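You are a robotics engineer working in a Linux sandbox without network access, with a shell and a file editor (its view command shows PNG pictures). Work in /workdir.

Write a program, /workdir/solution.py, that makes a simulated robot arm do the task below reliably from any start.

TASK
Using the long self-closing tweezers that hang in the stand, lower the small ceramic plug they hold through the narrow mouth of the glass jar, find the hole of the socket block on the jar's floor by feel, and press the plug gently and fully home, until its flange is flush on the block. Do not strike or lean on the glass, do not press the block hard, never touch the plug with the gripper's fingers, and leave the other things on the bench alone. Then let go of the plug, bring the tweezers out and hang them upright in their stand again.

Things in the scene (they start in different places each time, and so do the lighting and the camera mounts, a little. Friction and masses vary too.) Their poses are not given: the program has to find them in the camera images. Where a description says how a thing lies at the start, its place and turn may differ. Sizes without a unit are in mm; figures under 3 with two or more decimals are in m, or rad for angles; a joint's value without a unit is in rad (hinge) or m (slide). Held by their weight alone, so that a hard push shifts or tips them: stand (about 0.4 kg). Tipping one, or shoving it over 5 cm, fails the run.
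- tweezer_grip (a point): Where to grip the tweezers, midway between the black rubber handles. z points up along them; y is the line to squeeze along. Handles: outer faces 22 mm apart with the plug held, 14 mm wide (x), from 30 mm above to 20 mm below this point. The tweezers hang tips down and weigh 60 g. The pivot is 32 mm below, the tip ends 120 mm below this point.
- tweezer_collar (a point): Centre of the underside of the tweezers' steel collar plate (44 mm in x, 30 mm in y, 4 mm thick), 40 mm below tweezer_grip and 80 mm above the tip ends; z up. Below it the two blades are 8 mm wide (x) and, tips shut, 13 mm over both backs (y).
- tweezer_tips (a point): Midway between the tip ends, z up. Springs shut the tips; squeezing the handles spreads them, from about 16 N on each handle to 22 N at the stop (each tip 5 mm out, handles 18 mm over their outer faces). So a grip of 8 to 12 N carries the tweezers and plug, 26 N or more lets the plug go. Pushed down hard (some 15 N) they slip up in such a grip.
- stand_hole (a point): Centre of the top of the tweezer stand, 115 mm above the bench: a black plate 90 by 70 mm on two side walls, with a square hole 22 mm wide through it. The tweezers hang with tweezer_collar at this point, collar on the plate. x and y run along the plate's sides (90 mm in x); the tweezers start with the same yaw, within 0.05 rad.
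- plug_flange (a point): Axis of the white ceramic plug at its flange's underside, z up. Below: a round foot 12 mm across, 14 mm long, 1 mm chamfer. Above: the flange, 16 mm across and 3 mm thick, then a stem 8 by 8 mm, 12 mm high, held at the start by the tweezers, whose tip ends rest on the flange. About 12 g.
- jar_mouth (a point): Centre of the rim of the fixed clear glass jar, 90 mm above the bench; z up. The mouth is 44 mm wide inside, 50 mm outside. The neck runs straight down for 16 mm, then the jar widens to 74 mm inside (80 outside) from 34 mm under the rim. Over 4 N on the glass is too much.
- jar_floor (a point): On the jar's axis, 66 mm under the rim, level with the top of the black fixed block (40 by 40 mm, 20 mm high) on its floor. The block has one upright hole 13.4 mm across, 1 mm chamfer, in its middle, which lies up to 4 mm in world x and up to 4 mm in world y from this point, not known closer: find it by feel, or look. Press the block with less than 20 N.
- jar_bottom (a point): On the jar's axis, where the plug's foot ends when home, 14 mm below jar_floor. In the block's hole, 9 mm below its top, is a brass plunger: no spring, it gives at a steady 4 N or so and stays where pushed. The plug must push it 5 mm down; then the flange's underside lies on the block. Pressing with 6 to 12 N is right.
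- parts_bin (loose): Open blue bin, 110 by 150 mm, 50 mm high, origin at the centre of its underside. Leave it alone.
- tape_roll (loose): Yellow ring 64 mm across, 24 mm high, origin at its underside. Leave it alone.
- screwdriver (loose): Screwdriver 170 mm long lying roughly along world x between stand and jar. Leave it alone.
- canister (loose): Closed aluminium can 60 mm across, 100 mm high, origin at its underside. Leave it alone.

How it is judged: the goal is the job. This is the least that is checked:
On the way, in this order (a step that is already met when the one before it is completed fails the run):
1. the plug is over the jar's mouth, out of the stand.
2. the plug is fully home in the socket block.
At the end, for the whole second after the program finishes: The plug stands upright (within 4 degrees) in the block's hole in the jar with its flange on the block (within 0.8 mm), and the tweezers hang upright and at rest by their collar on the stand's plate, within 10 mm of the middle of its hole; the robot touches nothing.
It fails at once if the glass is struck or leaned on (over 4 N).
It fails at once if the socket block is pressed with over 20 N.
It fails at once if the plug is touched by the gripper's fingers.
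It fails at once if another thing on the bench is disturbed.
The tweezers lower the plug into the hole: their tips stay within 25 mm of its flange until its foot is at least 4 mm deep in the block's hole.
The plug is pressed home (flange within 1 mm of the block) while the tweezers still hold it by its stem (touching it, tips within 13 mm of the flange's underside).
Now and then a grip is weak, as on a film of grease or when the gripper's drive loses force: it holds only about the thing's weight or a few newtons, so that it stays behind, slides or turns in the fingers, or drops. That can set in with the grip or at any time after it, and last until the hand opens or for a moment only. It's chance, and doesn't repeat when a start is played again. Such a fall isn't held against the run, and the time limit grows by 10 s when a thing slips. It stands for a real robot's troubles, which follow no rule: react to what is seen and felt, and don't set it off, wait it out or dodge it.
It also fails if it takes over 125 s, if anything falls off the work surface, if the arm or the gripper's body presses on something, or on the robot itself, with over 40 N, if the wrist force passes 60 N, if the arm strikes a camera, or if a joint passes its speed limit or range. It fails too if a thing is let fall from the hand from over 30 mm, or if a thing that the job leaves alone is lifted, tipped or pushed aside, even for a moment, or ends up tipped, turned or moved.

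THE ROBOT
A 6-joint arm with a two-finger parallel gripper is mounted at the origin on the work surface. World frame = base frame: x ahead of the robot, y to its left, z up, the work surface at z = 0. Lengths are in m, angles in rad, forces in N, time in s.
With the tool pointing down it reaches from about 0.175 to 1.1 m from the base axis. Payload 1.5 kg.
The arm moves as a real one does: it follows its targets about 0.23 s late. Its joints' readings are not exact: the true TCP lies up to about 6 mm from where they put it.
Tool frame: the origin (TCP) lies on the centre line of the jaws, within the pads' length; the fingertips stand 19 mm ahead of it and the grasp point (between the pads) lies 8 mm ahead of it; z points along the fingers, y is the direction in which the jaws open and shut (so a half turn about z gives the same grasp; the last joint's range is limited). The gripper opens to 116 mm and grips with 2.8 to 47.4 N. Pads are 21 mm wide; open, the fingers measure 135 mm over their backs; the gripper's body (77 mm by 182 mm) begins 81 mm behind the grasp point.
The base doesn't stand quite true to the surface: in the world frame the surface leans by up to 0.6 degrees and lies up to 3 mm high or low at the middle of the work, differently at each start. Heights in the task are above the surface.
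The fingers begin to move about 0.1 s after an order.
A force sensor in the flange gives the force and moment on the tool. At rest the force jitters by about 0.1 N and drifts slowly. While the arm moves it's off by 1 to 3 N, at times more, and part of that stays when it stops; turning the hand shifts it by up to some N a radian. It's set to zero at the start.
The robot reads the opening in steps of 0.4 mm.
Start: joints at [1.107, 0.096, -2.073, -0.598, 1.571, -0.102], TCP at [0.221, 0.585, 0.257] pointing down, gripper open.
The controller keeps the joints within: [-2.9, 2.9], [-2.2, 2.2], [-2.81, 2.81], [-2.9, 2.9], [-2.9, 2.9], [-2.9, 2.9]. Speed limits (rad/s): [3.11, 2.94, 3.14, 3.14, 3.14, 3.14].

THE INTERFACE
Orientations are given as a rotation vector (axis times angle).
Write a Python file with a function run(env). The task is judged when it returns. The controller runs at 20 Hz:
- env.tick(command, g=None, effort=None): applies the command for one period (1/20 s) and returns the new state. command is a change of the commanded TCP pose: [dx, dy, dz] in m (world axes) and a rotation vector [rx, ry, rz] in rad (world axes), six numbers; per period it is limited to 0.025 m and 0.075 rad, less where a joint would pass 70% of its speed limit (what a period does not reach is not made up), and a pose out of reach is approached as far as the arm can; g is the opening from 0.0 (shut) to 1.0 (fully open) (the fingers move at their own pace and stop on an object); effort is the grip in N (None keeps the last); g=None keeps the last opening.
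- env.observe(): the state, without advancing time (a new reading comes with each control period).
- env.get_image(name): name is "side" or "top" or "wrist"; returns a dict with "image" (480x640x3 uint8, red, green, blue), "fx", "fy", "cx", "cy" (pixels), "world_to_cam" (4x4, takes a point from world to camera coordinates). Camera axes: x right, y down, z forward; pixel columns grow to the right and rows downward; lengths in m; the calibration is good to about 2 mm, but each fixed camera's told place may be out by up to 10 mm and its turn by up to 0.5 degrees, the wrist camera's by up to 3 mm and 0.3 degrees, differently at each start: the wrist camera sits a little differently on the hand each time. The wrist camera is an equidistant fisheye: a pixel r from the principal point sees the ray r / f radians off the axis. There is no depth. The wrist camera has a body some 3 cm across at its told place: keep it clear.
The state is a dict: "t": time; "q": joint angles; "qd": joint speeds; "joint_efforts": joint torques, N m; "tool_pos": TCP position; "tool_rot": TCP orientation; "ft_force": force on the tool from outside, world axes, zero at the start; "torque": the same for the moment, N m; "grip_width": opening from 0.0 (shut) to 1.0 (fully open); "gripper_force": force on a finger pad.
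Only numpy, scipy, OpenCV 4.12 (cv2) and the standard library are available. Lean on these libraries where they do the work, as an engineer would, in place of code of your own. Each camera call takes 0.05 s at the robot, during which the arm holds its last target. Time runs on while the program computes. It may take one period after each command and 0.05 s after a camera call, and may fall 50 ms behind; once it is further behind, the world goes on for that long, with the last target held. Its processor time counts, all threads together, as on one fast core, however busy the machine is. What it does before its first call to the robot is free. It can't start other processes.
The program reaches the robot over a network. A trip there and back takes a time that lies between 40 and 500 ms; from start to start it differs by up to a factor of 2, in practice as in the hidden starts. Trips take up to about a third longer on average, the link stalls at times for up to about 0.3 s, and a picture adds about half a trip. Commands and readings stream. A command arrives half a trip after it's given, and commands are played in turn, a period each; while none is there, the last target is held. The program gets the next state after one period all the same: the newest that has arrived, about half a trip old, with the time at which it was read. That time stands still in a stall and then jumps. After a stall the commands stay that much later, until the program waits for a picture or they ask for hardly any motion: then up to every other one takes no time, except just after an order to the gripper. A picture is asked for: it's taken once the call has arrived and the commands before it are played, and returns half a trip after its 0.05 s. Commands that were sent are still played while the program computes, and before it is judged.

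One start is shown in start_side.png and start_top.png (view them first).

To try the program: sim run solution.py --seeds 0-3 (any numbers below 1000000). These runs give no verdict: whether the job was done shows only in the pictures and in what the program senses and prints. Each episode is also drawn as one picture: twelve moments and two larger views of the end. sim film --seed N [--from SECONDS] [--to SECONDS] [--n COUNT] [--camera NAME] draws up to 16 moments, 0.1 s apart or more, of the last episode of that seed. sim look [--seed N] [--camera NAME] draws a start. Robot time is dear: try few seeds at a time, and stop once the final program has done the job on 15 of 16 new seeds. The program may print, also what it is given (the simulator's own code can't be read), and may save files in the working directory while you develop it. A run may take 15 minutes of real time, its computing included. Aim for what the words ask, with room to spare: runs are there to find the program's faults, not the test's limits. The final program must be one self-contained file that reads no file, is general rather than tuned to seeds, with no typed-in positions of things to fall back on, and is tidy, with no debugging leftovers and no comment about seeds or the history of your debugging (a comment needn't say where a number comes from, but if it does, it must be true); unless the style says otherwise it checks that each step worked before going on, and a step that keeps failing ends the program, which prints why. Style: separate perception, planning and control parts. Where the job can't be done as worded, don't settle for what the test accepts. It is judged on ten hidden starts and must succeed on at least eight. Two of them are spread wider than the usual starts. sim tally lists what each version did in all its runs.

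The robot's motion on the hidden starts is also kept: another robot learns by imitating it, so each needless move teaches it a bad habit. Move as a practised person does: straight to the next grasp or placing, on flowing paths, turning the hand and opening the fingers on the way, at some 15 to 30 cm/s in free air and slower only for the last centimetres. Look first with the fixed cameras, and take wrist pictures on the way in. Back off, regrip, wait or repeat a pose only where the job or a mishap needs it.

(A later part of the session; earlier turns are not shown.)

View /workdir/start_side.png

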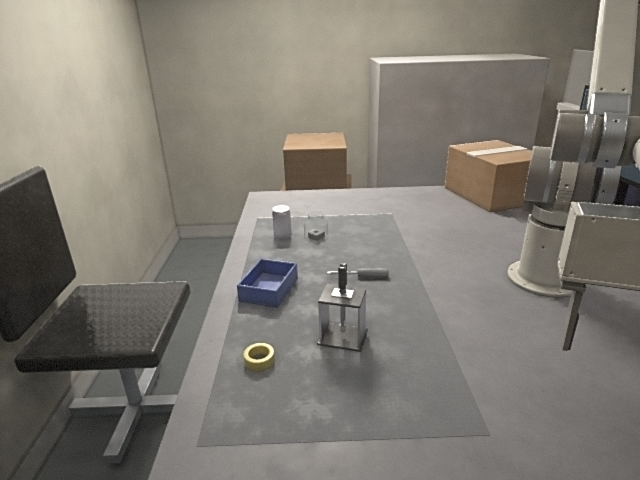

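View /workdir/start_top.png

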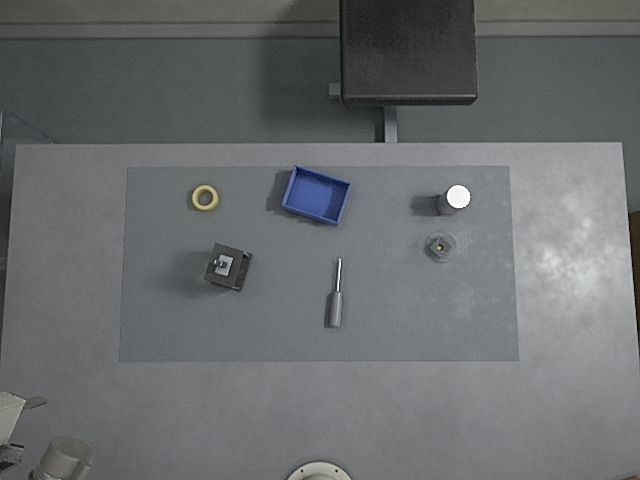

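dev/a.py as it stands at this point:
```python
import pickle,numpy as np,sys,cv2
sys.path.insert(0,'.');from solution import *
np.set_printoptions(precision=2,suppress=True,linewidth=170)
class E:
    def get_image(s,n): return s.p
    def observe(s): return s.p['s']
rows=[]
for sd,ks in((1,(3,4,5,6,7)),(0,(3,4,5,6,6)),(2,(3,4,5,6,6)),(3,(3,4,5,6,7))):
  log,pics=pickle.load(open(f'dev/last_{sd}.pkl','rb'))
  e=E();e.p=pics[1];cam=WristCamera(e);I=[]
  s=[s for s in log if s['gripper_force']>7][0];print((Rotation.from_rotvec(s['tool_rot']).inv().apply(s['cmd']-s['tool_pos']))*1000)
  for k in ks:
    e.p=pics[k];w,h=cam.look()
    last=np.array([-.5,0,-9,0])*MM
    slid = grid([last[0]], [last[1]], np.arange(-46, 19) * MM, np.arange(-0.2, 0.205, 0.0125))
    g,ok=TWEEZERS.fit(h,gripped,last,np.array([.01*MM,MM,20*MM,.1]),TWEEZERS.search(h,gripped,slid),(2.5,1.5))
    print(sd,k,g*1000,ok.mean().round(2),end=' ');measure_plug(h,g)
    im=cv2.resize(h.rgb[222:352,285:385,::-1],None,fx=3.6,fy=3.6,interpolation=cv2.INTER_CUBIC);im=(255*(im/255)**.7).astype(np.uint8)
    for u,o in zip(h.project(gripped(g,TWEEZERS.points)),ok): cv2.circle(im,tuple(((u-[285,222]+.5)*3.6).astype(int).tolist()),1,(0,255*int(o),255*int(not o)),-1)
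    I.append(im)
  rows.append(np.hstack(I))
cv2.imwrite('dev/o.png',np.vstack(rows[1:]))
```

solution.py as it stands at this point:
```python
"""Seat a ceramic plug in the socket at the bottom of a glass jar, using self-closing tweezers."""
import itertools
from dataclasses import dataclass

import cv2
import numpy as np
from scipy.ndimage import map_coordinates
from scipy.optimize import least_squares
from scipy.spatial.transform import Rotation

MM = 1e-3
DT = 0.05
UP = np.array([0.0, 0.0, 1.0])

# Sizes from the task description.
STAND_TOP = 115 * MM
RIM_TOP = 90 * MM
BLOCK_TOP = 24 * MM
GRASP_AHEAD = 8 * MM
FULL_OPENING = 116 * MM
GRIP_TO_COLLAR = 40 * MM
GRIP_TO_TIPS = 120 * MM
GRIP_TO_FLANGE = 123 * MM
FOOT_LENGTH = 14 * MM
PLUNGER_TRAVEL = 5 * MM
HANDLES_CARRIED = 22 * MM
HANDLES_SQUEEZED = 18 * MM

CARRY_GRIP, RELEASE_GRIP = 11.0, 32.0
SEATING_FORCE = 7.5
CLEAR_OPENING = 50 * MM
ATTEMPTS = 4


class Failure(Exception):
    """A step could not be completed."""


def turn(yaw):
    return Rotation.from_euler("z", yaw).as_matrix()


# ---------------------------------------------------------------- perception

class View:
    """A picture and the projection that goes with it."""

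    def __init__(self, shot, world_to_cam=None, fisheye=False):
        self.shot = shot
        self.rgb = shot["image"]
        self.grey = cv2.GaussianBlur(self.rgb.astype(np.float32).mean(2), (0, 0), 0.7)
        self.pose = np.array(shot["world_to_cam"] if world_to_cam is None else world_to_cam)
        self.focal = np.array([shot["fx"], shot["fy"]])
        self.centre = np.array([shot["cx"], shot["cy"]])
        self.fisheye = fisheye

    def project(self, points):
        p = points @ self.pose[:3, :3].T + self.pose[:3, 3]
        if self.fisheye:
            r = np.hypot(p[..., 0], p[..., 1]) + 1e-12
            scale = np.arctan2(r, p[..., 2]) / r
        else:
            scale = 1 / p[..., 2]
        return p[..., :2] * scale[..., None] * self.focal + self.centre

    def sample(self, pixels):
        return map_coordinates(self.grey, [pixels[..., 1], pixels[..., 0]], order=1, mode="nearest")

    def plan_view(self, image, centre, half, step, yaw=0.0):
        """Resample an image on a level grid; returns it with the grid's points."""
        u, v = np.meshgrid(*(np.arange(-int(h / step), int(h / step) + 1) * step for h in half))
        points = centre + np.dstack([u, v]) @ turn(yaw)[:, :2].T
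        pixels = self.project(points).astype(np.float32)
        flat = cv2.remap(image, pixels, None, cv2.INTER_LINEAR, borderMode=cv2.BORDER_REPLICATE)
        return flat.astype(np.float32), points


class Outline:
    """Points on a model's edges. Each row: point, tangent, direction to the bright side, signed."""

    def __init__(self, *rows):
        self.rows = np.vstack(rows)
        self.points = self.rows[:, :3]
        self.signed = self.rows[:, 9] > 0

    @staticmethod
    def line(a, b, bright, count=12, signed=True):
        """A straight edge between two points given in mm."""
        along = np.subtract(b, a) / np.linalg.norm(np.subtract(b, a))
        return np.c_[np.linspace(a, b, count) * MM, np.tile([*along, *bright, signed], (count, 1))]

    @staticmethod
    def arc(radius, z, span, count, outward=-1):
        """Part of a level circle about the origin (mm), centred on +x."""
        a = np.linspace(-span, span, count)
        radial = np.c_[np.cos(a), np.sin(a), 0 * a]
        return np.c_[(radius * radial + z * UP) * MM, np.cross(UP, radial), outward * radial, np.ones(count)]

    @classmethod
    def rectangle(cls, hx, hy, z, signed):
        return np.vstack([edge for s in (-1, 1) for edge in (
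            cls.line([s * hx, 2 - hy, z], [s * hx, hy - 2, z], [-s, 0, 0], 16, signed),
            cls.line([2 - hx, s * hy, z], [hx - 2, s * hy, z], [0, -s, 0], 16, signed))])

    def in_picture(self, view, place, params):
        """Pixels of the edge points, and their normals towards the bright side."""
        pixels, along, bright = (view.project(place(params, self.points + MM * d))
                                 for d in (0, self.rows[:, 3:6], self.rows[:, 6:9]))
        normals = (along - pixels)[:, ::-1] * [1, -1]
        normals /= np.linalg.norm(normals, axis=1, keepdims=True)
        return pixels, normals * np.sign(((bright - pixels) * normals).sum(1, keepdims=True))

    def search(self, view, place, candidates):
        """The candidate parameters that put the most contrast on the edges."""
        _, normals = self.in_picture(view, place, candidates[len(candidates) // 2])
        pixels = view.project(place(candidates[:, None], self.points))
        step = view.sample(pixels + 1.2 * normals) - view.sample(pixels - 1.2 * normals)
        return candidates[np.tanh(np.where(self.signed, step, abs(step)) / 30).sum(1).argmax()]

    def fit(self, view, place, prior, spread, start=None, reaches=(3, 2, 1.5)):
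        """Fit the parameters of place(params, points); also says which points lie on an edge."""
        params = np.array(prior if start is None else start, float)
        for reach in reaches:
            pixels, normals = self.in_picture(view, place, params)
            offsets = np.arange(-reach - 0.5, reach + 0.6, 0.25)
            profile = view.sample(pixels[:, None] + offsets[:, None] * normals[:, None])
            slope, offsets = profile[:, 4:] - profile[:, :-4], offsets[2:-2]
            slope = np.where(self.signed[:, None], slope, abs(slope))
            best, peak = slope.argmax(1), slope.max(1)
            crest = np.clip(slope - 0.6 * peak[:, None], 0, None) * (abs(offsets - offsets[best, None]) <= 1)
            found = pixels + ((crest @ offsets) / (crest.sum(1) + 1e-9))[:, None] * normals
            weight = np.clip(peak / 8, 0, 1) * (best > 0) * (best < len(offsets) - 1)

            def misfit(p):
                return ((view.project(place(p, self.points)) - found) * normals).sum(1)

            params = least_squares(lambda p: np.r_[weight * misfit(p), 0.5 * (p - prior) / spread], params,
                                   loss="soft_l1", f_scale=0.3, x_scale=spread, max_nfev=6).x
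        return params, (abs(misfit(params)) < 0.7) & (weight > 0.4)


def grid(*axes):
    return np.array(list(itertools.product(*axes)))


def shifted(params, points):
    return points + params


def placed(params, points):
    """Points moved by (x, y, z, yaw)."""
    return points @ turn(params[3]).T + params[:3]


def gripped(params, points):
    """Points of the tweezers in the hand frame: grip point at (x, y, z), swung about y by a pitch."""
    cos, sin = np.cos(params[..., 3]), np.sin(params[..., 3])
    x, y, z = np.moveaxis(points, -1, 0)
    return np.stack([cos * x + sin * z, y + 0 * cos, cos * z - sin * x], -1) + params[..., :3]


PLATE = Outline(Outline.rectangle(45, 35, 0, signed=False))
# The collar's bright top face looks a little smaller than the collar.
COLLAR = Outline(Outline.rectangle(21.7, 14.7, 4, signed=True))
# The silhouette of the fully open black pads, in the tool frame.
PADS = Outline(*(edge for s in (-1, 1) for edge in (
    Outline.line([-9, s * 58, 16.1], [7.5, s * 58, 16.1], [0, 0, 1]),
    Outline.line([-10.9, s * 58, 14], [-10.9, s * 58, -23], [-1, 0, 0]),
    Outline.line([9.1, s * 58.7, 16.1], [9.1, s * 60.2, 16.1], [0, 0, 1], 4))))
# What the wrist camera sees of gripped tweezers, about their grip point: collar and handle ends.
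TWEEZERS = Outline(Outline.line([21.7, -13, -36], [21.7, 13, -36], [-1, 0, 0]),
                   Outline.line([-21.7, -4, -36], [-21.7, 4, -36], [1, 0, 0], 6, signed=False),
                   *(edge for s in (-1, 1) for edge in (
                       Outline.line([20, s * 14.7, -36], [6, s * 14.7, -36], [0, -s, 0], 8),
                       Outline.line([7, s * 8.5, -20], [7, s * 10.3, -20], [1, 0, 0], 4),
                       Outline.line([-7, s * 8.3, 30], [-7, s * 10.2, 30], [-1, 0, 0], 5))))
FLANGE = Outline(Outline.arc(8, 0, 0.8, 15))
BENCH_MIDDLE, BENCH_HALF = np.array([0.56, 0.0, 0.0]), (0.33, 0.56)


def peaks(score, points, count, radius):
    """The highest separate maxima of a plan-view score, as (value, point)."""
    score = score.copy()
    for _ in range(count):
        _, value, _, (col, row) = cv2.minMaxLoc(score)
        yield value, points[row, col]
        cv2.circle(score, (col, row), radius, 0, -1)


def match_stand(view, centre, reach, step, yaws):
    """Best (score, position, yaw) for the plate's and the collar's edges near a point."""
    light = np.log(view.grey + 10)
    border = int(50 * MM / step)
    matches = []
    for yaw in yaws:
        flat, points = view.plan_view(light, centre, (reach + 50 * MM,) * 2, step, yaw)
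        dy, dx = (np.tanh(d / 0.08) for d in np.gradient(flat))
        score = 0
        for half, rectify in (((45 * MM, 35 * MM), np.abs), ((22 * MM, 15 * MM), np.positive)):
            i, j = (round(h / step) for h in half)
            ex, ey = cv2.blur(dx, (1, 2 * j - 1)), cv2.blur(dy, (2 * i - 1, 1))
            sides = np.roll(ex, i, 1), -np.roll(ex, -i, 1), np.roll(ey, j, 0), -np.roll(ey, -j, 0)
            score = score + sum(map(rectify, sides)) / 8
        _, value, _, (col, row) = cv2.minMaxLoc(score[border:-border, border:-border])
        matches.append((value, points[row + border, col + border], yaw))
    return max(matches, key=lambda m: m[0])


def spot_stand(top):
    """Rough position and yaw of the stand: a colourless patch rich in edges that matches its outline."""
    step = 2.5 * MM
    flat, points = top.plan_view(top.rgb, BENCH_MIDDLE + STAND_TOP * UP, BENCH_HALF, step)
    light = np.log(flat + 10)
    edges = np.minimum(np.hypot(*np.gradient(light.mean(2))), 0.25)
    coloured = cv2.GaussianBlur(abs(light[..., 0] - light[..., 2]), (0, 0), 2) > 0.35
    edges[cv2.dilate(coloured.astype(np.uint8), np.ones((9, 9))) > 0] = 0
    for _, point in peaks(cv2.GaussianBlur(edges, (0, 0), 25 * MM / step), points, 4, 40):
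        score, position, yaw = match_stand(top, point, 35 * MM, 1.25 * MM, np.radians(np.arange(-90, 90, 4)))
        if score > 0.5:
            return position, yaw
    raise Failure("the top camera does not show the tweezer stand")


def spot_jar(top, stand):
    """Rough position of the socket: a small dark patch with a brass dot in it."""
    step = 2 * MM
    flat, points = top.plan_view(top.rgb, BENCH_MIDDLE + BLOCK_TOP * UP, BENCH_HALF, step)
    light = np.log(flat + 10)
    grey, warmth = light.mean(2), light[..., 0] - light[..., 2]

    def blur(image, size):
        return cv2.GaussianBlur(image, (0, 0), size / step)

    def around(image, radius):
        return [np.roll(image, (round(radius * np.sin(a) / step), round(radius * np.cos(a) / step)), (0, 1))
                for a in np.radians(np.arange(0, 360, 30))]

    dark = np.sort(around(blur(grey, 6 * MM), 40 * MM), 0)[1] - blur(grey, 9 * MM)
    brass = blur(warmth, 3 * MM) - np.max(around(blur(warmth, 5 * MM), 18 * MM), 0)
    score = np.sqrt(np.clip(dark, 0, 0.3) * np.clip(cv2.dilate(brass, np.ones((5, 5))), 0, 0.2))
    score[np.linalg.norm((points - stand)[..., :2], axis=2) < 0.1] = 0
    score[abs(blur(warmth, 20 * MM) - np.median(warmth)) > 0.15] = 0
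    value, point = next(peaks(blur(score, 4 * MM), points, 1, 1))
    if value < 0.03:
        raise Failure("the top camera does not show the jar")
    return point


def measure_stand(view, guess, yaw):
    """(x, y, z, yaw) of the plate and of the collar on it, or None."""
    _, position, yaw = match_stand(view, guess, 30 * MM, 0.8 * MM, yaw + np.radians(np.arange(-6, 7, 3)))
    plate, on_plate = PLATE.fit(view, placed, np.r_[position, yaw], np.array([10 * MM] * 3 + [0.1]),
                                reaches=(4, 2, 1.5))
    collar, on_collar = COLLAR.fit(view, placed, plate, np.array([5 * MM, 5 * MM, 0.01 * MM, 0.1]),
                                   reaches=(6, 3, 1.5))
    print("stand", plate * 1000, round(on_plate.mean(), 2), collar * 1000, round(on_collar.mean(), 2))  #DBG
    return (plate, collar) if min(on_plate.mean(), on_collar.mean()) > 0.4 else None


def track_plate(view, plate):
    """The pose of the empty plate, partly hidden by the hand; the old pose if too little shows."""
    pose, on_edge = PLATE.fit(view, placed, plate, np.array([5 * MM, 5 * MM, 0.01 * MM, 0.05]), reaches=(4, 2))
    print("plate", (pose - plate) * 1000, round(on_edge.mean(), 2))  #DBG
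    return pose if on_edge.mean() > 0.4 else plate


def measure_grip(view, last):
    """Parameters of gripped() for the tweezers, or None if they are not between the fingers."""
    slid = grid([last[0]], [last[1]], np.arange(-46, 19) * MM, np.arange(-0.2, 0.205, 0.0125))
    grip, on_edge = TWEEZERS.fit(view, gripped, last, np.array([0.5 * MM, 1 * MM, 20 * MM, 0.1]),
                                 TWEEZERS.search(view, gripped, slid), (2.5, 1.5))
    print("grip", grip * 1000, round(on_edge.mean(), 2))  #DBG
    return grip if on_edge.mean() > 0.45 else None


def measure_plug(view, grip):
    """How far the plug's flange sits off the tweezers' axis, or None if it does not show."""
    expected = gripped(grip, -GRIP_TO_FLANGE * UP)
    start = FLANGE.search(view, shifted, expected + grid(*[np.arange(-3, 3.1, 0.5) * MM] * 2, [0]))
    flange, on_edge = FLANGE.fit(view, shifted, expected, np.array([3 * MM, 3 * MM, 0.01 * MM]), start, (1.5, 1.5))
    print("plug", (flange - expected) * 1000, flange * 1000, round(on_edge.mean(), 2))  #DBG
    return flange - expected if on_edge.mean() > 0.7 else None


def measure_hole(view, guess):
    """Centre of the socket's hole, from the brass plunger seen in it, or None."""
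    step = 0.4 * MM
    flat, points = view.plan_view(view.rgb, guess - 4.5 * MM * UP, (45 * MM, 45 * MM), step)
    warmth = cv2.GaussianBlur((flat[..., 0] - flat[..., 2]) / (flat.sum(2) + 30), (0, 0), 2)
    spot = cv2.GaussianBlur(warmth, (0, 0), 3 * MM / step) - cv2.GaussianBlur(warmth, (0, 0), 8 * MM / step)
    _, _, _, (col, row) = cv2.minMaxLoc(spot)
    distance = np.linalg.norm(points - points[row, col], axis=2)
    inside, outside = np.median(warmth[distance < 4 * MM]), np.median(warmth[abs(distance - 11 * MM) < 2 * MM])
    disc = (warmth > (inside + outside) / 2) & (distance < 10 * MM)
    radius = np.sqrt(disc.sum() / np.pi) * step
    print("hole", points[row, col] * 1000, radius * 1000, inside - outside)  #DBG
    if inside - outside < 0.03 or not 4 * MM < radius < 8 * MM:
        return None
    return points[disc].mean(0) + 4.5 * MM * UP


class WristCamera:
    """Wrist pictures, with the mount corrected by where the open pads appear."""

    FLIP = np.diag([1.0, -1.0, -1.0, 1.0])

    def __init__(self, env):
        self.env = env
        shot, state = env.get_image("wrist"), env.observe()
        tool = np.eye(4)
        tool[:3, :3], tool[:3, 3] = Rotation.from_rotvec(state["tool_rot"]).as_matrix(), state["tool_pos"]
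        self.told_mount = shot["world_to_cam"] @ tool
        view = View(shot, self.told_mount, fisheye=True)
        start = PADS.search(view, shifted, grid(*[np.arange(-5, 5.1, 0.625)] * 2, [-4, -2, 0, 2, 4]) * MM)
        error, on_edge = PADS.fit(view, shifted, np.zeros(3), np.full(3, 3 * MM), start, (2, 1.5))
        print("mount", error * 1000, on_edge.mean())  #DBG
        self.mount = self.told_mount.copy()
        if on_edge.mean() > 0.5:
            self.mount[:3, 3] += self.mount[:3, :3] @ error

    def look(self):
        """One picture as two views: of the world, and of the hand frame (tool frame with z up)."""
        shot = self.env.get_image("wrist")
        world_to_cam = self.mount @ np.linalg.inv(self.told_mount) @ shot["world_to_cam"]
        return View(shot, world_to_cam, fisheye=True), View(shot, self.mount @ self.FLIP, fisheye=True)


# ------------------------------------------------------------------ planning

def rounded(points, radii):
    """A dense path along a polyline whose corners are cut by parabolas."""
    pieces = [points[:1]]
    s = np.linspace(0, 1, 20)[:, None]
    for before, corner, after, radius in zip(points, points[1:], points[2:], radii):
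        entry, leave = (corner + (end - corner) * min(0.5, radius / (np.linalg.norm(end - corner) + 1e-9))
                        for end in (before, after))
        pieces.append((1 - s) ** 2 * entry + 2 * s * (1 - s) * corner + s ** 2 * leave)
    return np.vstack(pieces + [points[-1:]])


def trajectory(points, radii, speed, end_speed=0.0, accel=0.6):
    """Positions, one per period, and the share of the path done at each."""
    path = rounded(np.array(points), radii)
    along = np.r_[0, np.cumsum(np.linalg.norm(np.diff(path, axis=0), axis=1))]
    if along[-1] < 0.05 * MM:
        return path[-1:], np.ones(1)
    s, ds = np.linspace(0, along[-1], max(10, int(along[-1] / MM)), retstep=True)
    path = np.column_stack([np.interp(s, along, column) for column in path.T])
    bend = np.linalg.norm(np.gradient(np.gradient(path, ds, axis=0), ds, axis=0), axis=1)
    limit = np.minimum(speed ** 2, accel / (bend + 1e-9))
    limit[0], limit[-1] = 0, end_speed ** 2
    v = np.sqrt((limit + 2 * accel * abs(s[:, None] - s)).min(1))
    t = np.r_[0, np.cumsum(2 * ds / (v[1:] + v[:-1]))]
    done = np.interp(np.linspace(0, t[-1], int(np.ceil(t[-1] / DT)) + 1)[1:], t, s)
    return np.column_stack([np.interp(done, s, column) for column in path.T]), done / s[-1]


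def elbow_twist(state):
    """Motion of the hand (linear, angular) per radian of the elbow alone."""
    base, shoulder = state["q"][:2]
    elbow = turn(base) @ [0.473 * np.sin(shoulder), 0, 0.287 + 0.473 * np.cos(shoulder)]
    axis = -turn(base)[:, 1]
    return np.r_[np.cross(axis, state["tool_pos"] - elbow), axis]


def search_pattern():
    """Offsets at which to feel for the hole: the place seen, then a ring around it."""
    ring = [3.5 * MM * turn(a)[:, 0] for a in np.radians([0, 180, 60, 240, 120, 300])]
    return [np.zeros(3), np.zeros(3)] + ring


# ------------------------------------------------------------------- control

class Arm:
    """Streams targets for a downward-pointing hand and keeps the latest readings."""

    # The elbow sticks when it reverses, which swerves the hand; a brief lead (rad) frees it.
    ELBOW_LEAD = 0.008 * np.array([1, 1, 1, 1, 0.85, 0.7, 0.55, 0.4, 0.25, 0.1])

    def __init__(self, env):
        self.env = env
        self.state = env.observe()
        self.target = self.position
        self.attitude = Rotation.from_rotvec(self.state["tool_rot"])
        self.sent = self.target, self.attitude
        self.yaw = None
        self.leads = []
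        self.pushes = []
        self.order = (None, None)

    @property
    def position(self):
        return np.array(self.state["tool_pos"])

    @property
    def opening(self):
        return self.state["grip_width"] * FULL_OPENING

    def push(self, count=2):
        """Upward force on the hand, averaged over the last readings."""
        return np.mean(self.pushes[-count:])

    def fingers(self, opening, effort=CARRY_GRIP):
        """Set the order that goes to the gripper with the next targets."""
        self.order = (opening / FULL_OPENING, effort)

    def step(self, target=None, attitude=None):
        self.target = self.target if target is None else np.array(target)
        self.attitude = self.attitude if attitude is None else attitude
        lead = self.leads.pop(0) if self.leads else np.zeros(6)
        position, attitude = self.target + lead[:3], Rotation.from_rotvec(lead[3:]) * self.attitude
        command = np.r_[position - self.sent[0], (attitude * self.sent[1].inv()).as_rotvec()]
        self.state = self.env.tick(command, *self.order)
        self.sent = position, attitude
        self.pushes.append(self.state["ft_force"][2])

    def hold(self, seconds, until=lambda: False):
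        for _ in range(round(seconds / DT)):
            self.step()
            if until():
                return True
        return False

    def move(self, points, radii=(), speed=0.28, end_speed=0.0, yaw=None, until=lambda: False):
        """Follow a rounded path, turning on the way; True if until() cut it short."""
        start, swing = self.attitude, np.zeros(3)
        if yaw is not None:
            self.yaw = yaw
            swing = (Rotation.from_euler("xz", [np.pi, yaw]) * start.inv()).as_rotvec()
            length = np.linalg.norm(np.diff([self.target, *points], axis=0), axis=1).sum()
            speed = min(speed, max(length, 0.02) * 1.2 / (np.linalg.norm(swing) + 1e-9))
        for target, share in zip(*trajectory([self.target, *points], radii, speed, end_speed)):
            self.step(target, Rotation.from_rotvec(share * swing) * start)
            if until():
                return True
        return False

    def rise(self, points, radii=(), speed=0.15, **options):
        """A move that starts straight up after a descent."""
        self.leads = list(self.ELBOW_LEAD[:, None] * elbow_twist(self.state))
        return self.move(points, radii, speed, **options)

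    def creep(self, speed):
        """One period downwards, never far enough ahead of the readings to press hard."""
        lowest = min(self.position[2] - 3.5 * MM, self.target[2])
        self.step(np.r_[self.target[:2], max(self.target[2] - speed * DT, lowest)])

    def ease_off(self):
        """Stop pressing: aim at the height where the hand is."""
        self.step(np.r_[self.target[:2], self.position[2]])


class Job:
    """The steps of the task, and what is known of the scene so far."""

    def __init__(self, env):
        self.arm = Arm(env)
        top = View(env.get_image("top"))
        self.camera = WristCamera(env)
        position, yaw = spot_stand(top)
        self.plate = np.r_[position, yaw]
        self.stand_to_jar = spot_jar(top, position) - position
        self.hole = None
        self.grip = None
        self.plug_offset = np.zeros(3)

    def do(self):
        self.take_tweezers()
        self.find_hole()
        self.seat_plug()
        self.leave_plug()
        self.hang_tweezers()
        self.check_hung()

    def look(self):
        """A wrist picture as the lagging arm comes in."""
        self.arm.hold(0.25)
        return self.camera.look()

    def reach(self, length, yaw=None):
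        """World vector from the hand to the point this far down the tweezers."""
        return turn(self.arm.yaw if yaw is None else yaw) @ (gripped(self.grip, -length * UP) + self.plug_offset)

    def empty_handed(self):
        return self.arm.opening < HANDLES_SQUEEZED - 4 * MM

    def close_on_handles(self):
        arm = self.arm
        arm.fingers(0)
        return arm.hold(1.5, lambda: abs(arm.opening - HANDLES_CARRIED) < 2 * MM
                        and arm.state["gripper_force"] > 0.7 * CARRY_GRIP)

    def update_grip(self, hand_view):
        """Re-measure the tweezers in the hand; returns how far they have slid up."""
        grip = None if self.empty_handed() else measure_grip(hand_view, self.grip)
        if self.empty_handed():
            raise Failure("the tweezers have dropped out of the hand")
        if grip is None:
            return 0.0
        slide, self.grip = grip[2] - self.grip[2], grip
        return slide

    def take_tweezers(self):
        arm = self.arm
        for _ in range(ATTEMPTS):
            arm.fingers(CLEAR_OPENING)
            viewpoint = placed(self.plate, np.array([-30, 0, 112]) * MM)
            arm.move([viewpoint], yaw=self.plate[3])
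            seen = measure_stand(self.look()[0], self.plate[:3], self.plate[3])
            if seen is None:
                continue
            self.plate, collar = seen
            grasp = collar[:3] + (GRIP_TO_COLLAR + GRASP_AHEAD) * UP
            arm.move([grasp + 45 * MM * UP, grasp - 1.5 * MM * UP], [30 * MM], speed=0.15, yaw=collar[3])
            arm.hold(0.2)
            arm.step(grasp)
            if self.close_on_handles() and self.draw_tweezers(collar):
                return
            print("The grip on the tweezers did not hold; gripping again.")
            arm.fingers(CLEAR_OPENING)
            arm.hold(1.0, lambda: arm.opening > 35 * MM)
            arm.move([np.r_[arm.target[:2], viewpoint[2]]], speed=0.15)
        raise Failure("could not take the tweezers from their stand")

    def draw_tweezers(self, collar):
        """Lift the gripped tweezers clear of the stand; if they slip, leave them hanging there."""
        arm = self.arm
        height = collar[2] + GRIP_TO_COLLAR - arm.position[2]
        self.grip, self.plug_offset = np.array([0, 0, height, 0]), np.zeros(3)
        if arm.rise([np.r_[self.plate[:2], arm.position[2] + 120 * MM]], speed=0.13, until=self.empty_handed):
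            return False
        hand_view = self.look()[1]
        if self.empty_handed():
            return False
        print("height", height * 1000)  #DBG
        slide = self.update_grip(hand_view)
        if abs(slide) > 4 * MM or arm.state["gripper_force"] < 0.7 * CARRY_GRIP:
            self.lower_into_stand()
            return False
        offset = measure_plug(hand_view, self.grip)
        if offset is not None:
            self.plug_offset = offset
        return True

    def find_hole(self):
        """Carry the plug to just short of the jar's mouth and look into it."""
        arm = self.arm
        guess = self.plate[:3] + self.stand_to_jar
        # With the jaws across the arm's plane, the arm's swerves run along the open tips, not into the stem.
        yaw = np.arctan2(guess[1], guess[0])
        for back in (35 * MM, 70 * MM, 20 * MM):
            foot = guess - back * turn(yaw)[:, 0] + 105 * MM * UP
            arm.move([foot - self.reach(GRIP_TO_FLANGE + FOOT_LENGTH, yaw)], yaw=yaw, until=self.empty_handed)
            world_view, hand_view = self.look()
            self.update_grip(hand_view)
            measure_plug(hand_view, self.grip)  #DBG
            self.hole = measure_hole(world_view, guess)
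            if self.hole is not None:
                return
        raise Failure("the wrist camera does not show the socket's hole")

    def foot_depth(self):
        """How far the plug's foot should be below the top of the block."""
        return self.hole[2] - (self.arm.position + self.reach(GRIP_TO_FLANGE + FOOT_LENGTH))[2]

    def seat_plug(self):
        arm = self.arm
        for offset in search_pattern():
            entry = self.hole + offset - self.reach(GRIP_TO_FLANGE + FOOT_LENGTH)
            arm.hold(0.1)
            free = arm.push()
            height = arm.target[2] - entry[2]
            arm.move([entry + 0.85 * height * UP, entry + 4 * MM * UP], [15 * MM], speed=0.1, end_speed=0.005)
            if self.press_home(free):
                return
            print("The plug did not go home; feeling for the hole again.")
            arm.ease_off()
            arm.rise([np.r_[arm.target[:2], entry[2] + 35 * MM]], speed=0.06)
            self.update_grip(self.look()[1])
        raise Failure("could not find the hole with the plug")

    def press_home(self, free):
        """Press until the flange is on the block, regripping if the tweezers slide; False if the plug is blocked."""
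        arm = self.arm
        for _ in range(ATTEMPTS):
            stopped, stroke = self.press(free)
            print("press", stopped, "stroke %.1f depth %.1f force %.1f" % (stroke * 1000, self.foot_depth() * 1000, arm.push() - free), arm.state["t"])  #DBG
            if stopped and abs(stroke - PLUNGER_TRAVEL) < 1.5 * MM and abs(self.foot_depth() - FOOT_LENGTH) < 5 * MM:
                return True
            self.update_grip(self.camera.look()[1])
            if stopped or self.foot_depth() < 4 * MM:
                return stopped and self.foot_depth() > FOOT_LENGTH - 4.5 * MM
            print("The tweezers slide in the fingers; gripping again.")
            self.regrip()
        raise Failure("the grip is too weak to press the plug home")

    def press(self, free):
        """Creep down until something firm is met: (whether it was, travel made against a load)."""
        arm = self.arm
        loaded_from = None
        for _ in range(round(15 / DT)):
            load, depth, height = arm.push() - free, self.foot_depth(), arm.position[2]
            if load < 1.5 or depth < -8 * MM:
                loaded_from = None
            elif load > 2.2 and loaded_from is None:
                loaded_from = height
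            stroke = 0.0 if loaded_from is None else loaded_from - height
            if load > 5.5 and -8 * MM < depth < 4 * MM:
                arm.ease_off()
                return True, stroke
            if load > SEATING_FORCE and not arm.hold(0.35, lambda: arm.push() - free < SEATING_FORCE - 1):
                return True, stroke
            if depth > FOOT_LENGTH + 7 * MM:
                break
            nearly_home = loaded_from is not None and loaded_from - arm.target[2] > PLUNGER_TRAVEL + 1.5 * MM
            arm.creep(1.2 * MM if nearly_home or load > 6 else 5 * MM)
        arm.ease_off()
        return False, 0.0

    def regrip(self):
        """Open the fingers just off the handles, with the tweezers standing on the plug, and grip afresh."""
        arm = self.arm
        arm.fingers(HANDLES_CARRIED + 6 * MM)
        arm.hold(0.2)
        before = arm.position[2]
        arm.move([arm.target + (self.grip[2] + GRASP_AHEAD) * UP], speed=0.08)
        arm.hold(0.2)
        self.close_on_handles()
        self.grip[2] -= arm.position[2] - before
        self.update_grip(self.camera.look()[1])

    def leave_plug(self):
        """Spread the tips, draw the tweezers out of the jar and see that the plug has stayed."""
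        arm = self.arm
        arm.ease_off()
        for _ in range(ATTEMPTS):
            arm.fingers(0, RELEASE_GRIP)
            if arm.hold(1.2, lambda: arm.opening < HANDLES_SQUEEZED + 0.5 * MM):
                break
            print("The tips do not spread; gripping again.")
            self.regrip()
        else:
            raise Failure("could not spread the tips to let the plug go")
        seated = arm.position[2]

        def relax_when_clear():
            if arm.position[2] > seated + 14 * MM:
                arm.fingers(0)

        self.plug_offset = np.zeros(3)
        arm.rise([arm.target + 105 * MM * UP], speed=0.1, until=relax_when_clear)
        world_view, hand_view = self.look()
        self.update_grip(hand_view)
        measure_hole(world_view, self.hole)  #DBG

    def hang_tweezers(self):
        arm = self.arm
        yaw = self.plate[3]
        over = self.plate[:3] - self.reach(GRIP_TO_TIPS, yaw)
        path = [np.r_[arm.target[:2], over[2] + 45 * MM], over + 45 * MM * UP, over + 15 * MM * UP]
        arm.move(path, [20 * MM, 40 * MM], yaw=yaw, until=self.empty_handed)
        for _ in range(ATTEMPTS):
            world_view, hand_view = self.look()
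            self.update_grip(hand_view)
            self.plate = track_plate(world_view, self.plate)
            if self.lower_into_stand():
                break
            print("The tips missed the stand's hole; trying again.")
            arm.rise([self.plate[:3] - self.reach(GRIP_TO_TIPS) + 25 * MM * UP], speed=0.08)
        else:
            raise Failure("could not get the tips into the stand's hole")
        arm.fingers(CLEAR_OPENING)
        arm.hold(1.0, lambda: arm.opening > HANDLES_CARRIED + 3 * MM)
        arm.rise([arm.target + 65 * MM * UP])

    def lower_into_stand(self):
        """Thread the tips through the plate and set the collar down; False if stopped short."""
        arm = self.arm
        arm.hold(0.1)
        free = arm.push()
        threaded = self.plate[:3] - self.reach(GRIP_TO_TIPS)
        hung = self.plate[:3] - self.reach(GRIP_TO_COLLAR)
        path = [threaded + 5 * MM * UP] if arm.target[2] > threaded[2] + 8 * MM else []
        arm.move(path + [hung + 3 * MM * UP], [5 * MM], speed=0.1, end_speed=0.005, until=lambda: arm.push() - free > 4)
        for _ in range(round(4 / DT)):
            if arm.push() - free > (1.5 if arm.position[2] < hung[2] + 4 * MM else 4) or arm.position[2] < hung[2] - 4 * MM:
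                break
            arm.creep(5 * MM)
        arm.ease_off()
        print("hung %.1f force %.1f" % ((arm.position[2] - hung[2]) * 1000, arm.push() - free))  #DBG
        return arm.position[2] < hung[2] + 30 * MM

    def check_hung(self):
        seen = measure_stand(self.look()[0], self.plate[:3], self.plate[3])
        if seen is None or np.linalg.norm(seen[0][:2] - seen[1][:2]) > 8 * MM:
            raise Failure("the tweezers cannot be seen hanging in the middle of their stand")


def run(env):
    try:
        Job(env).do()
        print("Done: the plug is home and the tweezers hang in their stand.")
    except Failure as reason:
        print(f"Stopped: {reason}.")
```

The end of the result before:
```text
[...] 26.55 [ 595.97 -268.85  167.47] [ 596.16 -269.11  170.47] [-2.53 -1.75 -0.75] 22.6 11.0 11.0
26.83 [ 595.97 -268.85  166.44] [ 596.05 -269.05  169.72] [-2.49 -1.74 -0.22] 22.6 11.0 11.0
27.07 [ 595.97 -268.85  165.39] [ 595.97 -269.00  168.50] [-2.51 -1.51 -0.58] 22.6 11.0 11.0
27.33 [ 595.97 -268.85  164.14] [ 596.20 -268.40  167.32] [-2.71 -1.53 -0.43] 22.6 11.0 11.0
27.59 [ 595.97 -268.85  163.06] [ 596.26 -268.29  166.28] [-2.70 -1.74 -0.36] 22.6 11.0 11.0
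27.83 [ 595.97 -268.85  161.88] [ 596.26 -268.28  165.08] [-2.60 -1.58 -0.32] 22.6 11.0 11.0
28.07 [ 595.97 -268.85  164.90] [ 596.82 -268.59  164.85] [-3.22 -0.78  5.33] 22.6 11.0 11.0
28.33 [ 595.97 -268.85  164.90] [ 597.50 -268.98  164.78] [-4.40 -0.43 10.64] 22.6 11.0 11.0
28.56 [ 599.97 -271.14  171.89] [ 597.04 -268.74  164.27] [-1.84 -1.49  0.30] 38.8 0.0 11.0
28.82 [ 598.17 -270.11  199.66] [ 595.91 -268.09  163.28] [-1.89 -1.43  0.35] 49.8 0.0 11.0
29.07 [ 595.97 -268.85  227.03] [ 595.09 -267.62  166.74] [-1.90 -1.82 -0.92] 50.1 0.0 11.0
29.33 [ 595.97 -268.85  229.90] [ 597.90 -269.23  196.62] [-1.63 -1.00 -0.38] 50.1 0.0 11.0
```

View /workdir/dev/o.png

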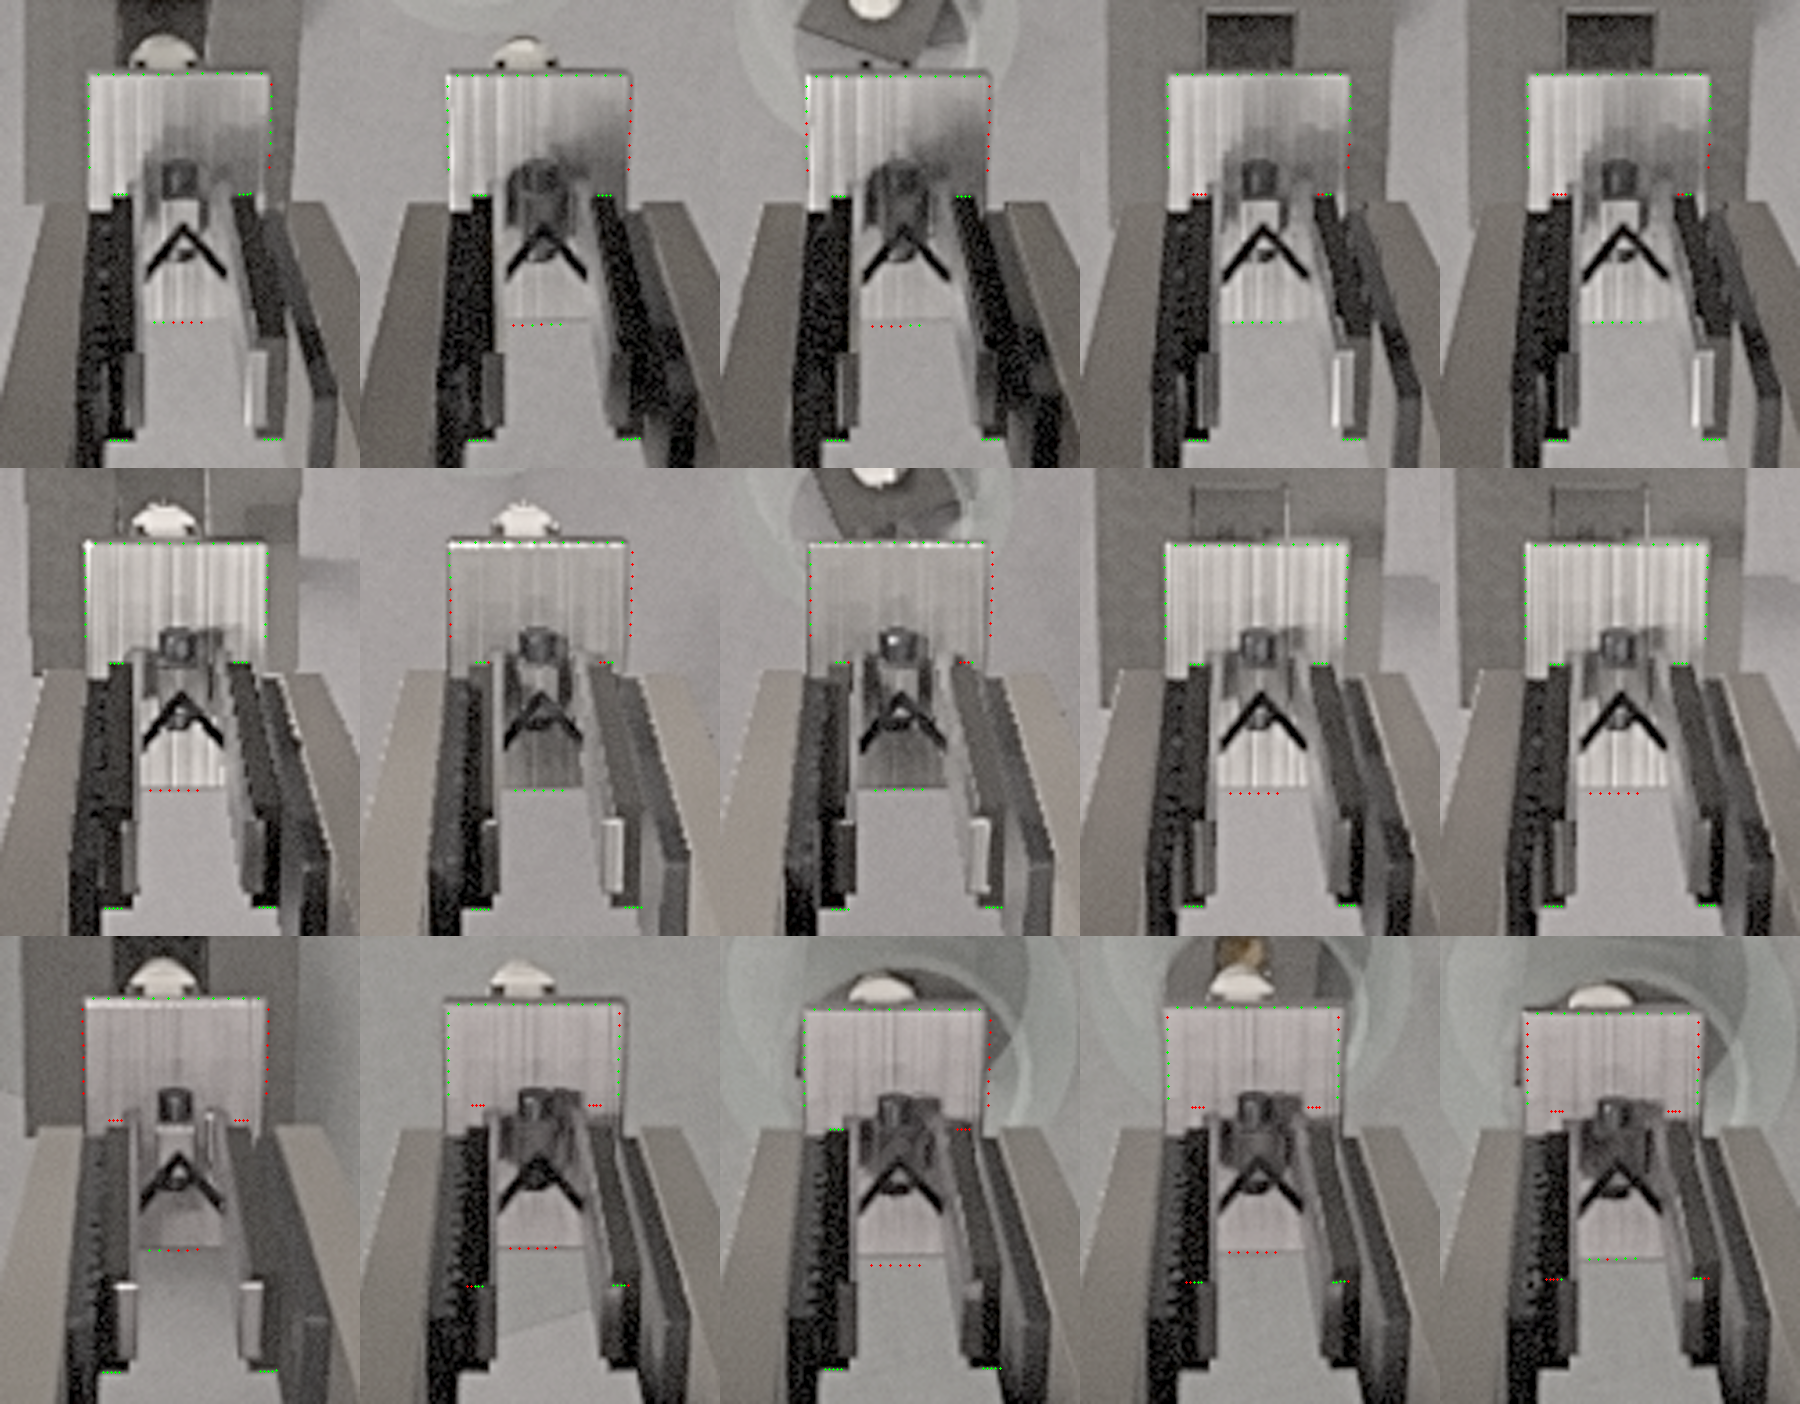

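```bash
cd /workdir; python3 - <<'E'
s=open('solution.py').read()
def rep(a,b):
    global s
    assert s.count(a)==1,a
    s=s.replace(a,b)
def between(a,b,new):
    global s
    i=s.index(a);j=s.index(b,i);s=s[:i]+new+s[j:]
rep("""view.sample(pixels + 1.2 * normals) - view.sample(pixels - 1.2 * normals)""","""view.sample(pixels + 1.5 * normals) - view.sample(pixels - 1.5 * normals)""")
rep("abs(step)) / 30)","abs(step)) / 70)")
rep("""                       Outline.line([20, s * 14.7, -36], [6, s * 14.7, -36], [0, -s, 0], 8),
""","")
rep("[-1, 0, 0], 5))))","[-1, 0, 0], 6))))")
between("def measure_grip","def measure_plug",'''def measure_grip(view, last, slid=True):
    """Parameters of gripped() for the tweezers, or None if they are not between the fingers.

    One picture cannot tell x from z, so one of them is kept: x if they may have slid, otherwise z.
    """
    if slid:
        candidates = grid([last[0]], [0], np.arange(-46, 19, 0.8) * MM, np.arange(-0.2, 0.205, 0.0125))
    else:
        candidates = grid(np.arange(-3, 3.1, 0.4) * MM, [0], [last[2]], np.arange(-0.05, 0.055, 0.0125))
    spread = np.array([0.01 * MM, 0.01 * MM, 20 * MM, 0.1] if slid else [3 * MM, 0.01 * MM, 0.01 * MM, 0.1])
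    grip, on_edge = TWEEZERS.fit(view, gripped, last, spread, TWEEZERS.search(view, gripped, candidates), (2.5, 1.5))
    print("grip", grip * 1000, round(on_edge.mean(), 2))  #DBG
    return grip if on_edge.mean() > 0.5 else None


''')
between('''        height = collar[2] + GRIP''','''        if arm.rise([np.r_[self.plate''','''        x, _, z = turn(arm.yaw).T @ (collar[:3] + GRIP_TO_COLLAR * UP - arm.position)
        taken = np.array([x, 0, z, 0])
        self.grip, self.plug_offset = taken, np.zeros(3)
''')
between('''        print("height"''','''    def find_hole''','''        print("taken", taken * 1000)  #DBG
        if abs(self.update_grip(hand_view)) > 5 * MM or arm.state["gripper_force"] < 0.7 * CARRY_GRIP:
            self.lower_into_stand()
            return False
        grip = measure_grip(hand_view, taken, slid=False)
        self.grip = taken if grip is None else grip
        self.update_plug(hand_view)
        return True

''')
rep('''    def take_tweezers(self):''','''    def update_plug(self, hand_view):
        """Re-measure the plug in the tips, where it stands out from the background."""
        offset = measure_plug(hand_view, self.grip)
        if offset is not None:
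            self.plug_offset = offset

    def take_tweezers(self):''')
rep("if on_edge.mean() > 0.7 else None","if on_edge.mean() > 0.85 else None")
rep("            measure_plug(hand_view, self.grip)  #DBG\n","            self.update_plug(hand_view)\n")
rep("self.arm.hold(0.25)","self.arm.hold(0.1)")
rep('''        self.hole = None
''','''        self.hole = None
        self.first_load = None
''')
rep("entry + 4 * MM * UP]","entry + 6 * MM * UP]")
rep("""            self.update_grip(self.look()[1])
        raise Failure("could not find""","""            hand_view = self.look()[1]
            self.update_grip(hand_view)
            self.update_plug(hand_view)
        raise Failure("could not find""")
between("    def press_home","    def regrip",'''    def press_home(self, free):
        """Press until the flange is on the block, regripping if the tweezers slide; False if the plug is blocked."""
        for _ in range(ATTEMPTS):
            stopped = self.press(free)
            print("press", stopped, "stroke %.1f depth %.1f force %.1f" % (self.stroke() * 1000, self.foot_depth() * 1000, self.arm.push() - free), self.arm.state["t"])  #DBG
            if not (stopped and abs(self.stroke() - PLUNGER_TRAVEL) < 1.2 * MM):
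                self.update_grip(self.camera.look()[1])
            if stopped:
                return self.stroke() > 0.7 * PLUNGER_TRAVEL and self.foot_depth() > 7 * MM
            if self.foot_depth() < 3.5 * MM:
                return False
            print("The tweezers slide in the fingers; gripping again.")
            self.regrip()
        raise Failure("the grip is too weak to press the plug home")

    def stroke(self):
        """How far the plug has gone since it first met a lasting load."""
        return 0.0 if self.first_load is None else self.foot_depth() - self.first_load

    def press(self, free):
        """Creep down; True when something firm is met, False when the hand has gone too far without."""
        arm = self.arm
        earlier_load, loaded_at = self.first_load, None
        for _ in range(round(15 / DT)):
            load, depth = arm.push() - free, self.foot_depth()
            if load < 1.5 or depth < -8 * MM:
                loaded_at = None
            elif load > 2.2 and loaded_at is None:
                loaded_at = depth
            self.first_load = loaded_at if earlier_load is None else earlier_load
            travel = 0.0 if loaded_at is None else depth - loaded_at
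            if load > 5.5 and abs(depth) < 5 * MM and travel < 1.2 * MM:
                arm.ease_off()
                return True
            if load > SEATING_FORCE and not arm.hold(0.3, lambda: arm.push() - free < SEATING_FORCE - 1):
                return True
            if depth > FOOT_LENGTH + 7 * MM:
                break
            aimed = travel + arm.position[2] - arm.target[2]
            nearly_home = loaded_at is not None and aimed > PLUNGER_TRAVEL + 1.5 * MM
            arm.creep((1.2 if nearly_home or load > 6 else 5) * MM)
        arm.ease_off()
        return False

''')
rep("arm.target + 105 * MM * UP], speed=0.1,","arm.target + 125 * MM * UP], speed=0.13,")
rep("""        measure_hole(world_view, self.hole)  #DBG
""","""        if not plug_stands(world_view, self.hole):
            raise Failure("the plug is not in the socket after being let go")
""")
rep("class WristCamera:",'''def plug_stands(view, hole):
    """Whether the white plug covers the hole in the black block."""
    flat, points = view.plan_view(view.rgb, hole + 3 * MM * UP, (16 * MM, 16 * MM), 0.5 * MM)
    distance, blue = np.linalg.norm((points - hole)[..., :2], axis=2), flat[..., 2]
    print("stands", np.median(blue[distance < 6 * MM]) / np.median(blue[abs(distance - 13 * MM) < 2 * MM]))  #DBG
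    return np.median(blue[distance < 6 * MM]) > 1.15 * np.median(blue[abs(distance - 13 * MM) < 2 * MM])


class WristCamera:''')
rep("""        path = [np.r_[arm.target[:2], over[2] + 45 * MM], over + 45 * MM * UP, over + 15 * MM * UP]
        arm.move(path, [20 * MM, 40 * MM], yaw=yaw, until=self.empty_handed)""","""        arm.move([over + 45 * MM * UP, over + 12 * MM * UP], [40 * MM], yaw=yaw, until=self.empty_handed)""")
rep("[hung + 3 * MM * UP], [5 * MM], speed=0.1, end_speed=0.005,","[hung + 1.5 * MM * UP], [5 * MM], speed=0.1,")
rep("""            arm.creep(5 * MM)
        arm.ease_off()
        print("hung""","""            arm.creep(3 * MM)
        arm.ease_off()
        print("hung""")
open('solution.py','w').write(s)
E
cat > dev/a.py <<'E'
import pickle,numpy as np,sys,cv2
sys.path.insert(0,'.');from solution import *
np.set_printoptions(precision=2,suppress=True,linewidth=170)
class E:
    def get_image(s,n): return s.p
    def observe(s): return s.p['s']
for sd,z,ks in((1,-9.7,(3,4,5,6,7)),(0,-9.1,(3,4,5,6)),(2,-9,(3,4,5,6)),(3,-9,range(3,12))):
  log,pics=pickle.load(open(f'dev/last_{sd}.pkl','rb'))
  e=E();e.p=pics[1];cam=WristCamera(e);e.p=pics[3];h=cam.look()[1]
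  t=np.array([-.7,0,z,0])*MM;measure_grip(h,t);g=measure_grip(h,t,False)
  for k in ks:
    e.p=pics[k];w,h=cam.look();print(k,end=' ');g=measure_grip(h,g);print('     ',end='');measure_plug(h,g)
E
python3 dev/a.py
```

```text
mount [-0.86 -2.16 -0.64] 0.9285714285714286
grip [ -0.7   -0.   -10.92  17.74] 0.84
grip [-0.19 -0.   -9.7  24.53] 0.82
3 grip [-0.19 -0.   -9.72 24.06] 0.84
     plug [ 1.42 -0.35 -0.  ] [  -1.72   -0.35 -132.68] 1.0
4 grip [-0.19 -0.   -9.72 23.17] 0.84
     plug [ 1.01  1.53 -0.  ] [  -2.03    1.53 -132.69] 0.47
5 grip [-0.19  0.   -9.21 40.81] 0.84
     plug [ 0.95  0.31 -0.  ] [  -4.26    0.31 -132.11] 1.0
6 grip [-0.19 -0.   -9.18 39.29] 0.84
     plug [-3.48 -0.54  0.  ] [  -8.5    -0.54 -132.08] 0.33
7 grip [-0.19 -0.   -9.51 33.1 ] 0.84
     plug [-4.18  2.99  0.  ] [  -8.44    2.99 -132.44] 0.33
mount [-1.34  0.67 -0.97] 0.875
grip [ -0.7    0.   -10.17   1.92] 0.92
grip [-0.26  0.   -9.1   8.31] 0.89
3 grip [-0.26  0.   -9.12  8.49] 0.87
     plug [ 0.96  0.73 -0.  ] [  -0.34    0.73 -132.11] 1.0
4 grip [-0.26  0.   -8.91 14.59] 0.95
     plug [ 0.49  0.98 -0.  ] [  -1.57    0.98 -131.9 ] 1.0
5 grip [-0.26  0.   -8.7  17.43] 0.89
     plug [-3.54  1.13  0.  ] [  -5.94    1.13 -131.69] 0.53
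6 grip [-0.26  0.   -9.1   7.96] 0.82
     plug [ 2.63 -3.33 -0.  ] [   1.4    -3.33 -132.09] 0.67
mount [-1.73  0.39  0.41] 0.9285714285714286
grip [-0.7   0.   -9.55 -0.81] 0.79
grip [-0.53  0.   -9.    4.97] 0.84
3 grip [-0.53  0.   -9.08  3.21] 0.84
     plug [0.34 0.27 0.  ] [  -0.58    0.27 -132.08] 0.93
4 grip [-0.53  0.   -9.08  2.09] 0.92
     plug [ 0.11  0.24 -0.  ] [  -0.69    0.24 -132.08] 1.0
5 grip [-0.53  0.   -9.11  1.09] 0.89
     plug [ 2.95 -3.35 -0.  ] [   2.28   -3.35 -132.11] 0.73
6 grip [-0.53  0.   -9.06 13.76] 0.84
     plug [ 3.05  3.58 -0.  ] [   0.82    3.58 -132.05] 0.2
mount [ 0.67 -0.06 -1.38] 0.8571428571428571
grip [ -0.7   -0.    -8.67 -10.58] 0.61
grip [ -0.85  -0.    -9.   -12.36] 0.61
3 grip [ -0.85  -0.    -9.02 -12.59] 0.58
     plug [-0.45  0.16 -0.  ] [   0.24    0.16 -132.01] 1.0
4 grip [-0.85 -0.   -8.02 11.52] 0.82
     plug [ 1.98  0.85 -0.  ] [  -0.3     0.85 -131.01] 0.93
5 grip [-0.86 -0.   -7.42 36.53] 0.74
     plug [ 2.09  0.45 -0.  ] [  -3.25    0.45 -130.34] 1.0
6 grip [-0.86  0.   -7.63 27.48] 0.76
     plug [ 2.4   1.22 -0.  ] [  -1.83    1.22 -130.58] 0.6
7 grip [-0.86  0.   -7.08 48.55] 0.74
     plug [ 1.75  0.55 -0.  ] [  -5.07    0.55 -129.94] 1.0
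8 grip [-0.86  0.   -7.12 42.8 ] 0.74
     plug [ 3.    1.42 -0.  ] [  -3.12    1.42 -130.01] 0.53
9 grip [-0.86  0.   -6.84 57.82] 0.82
     plug [ 1.88  0.88 -0.  ] [  -6.09    0.88 -129.64] 1.0
10 grip [-0.86  0.   -6.69 54.02] 0.74
     plug [ 2.96  1.07 -0.  ] [  -4.54    1.07 -129.51] 0.6
11 grip [-0.86  0.   -6.75 55.36] 0.74
     plug [ 2.04  0.58 -0.  ] [  -5.62    0.58 -129.56] 1.0
```

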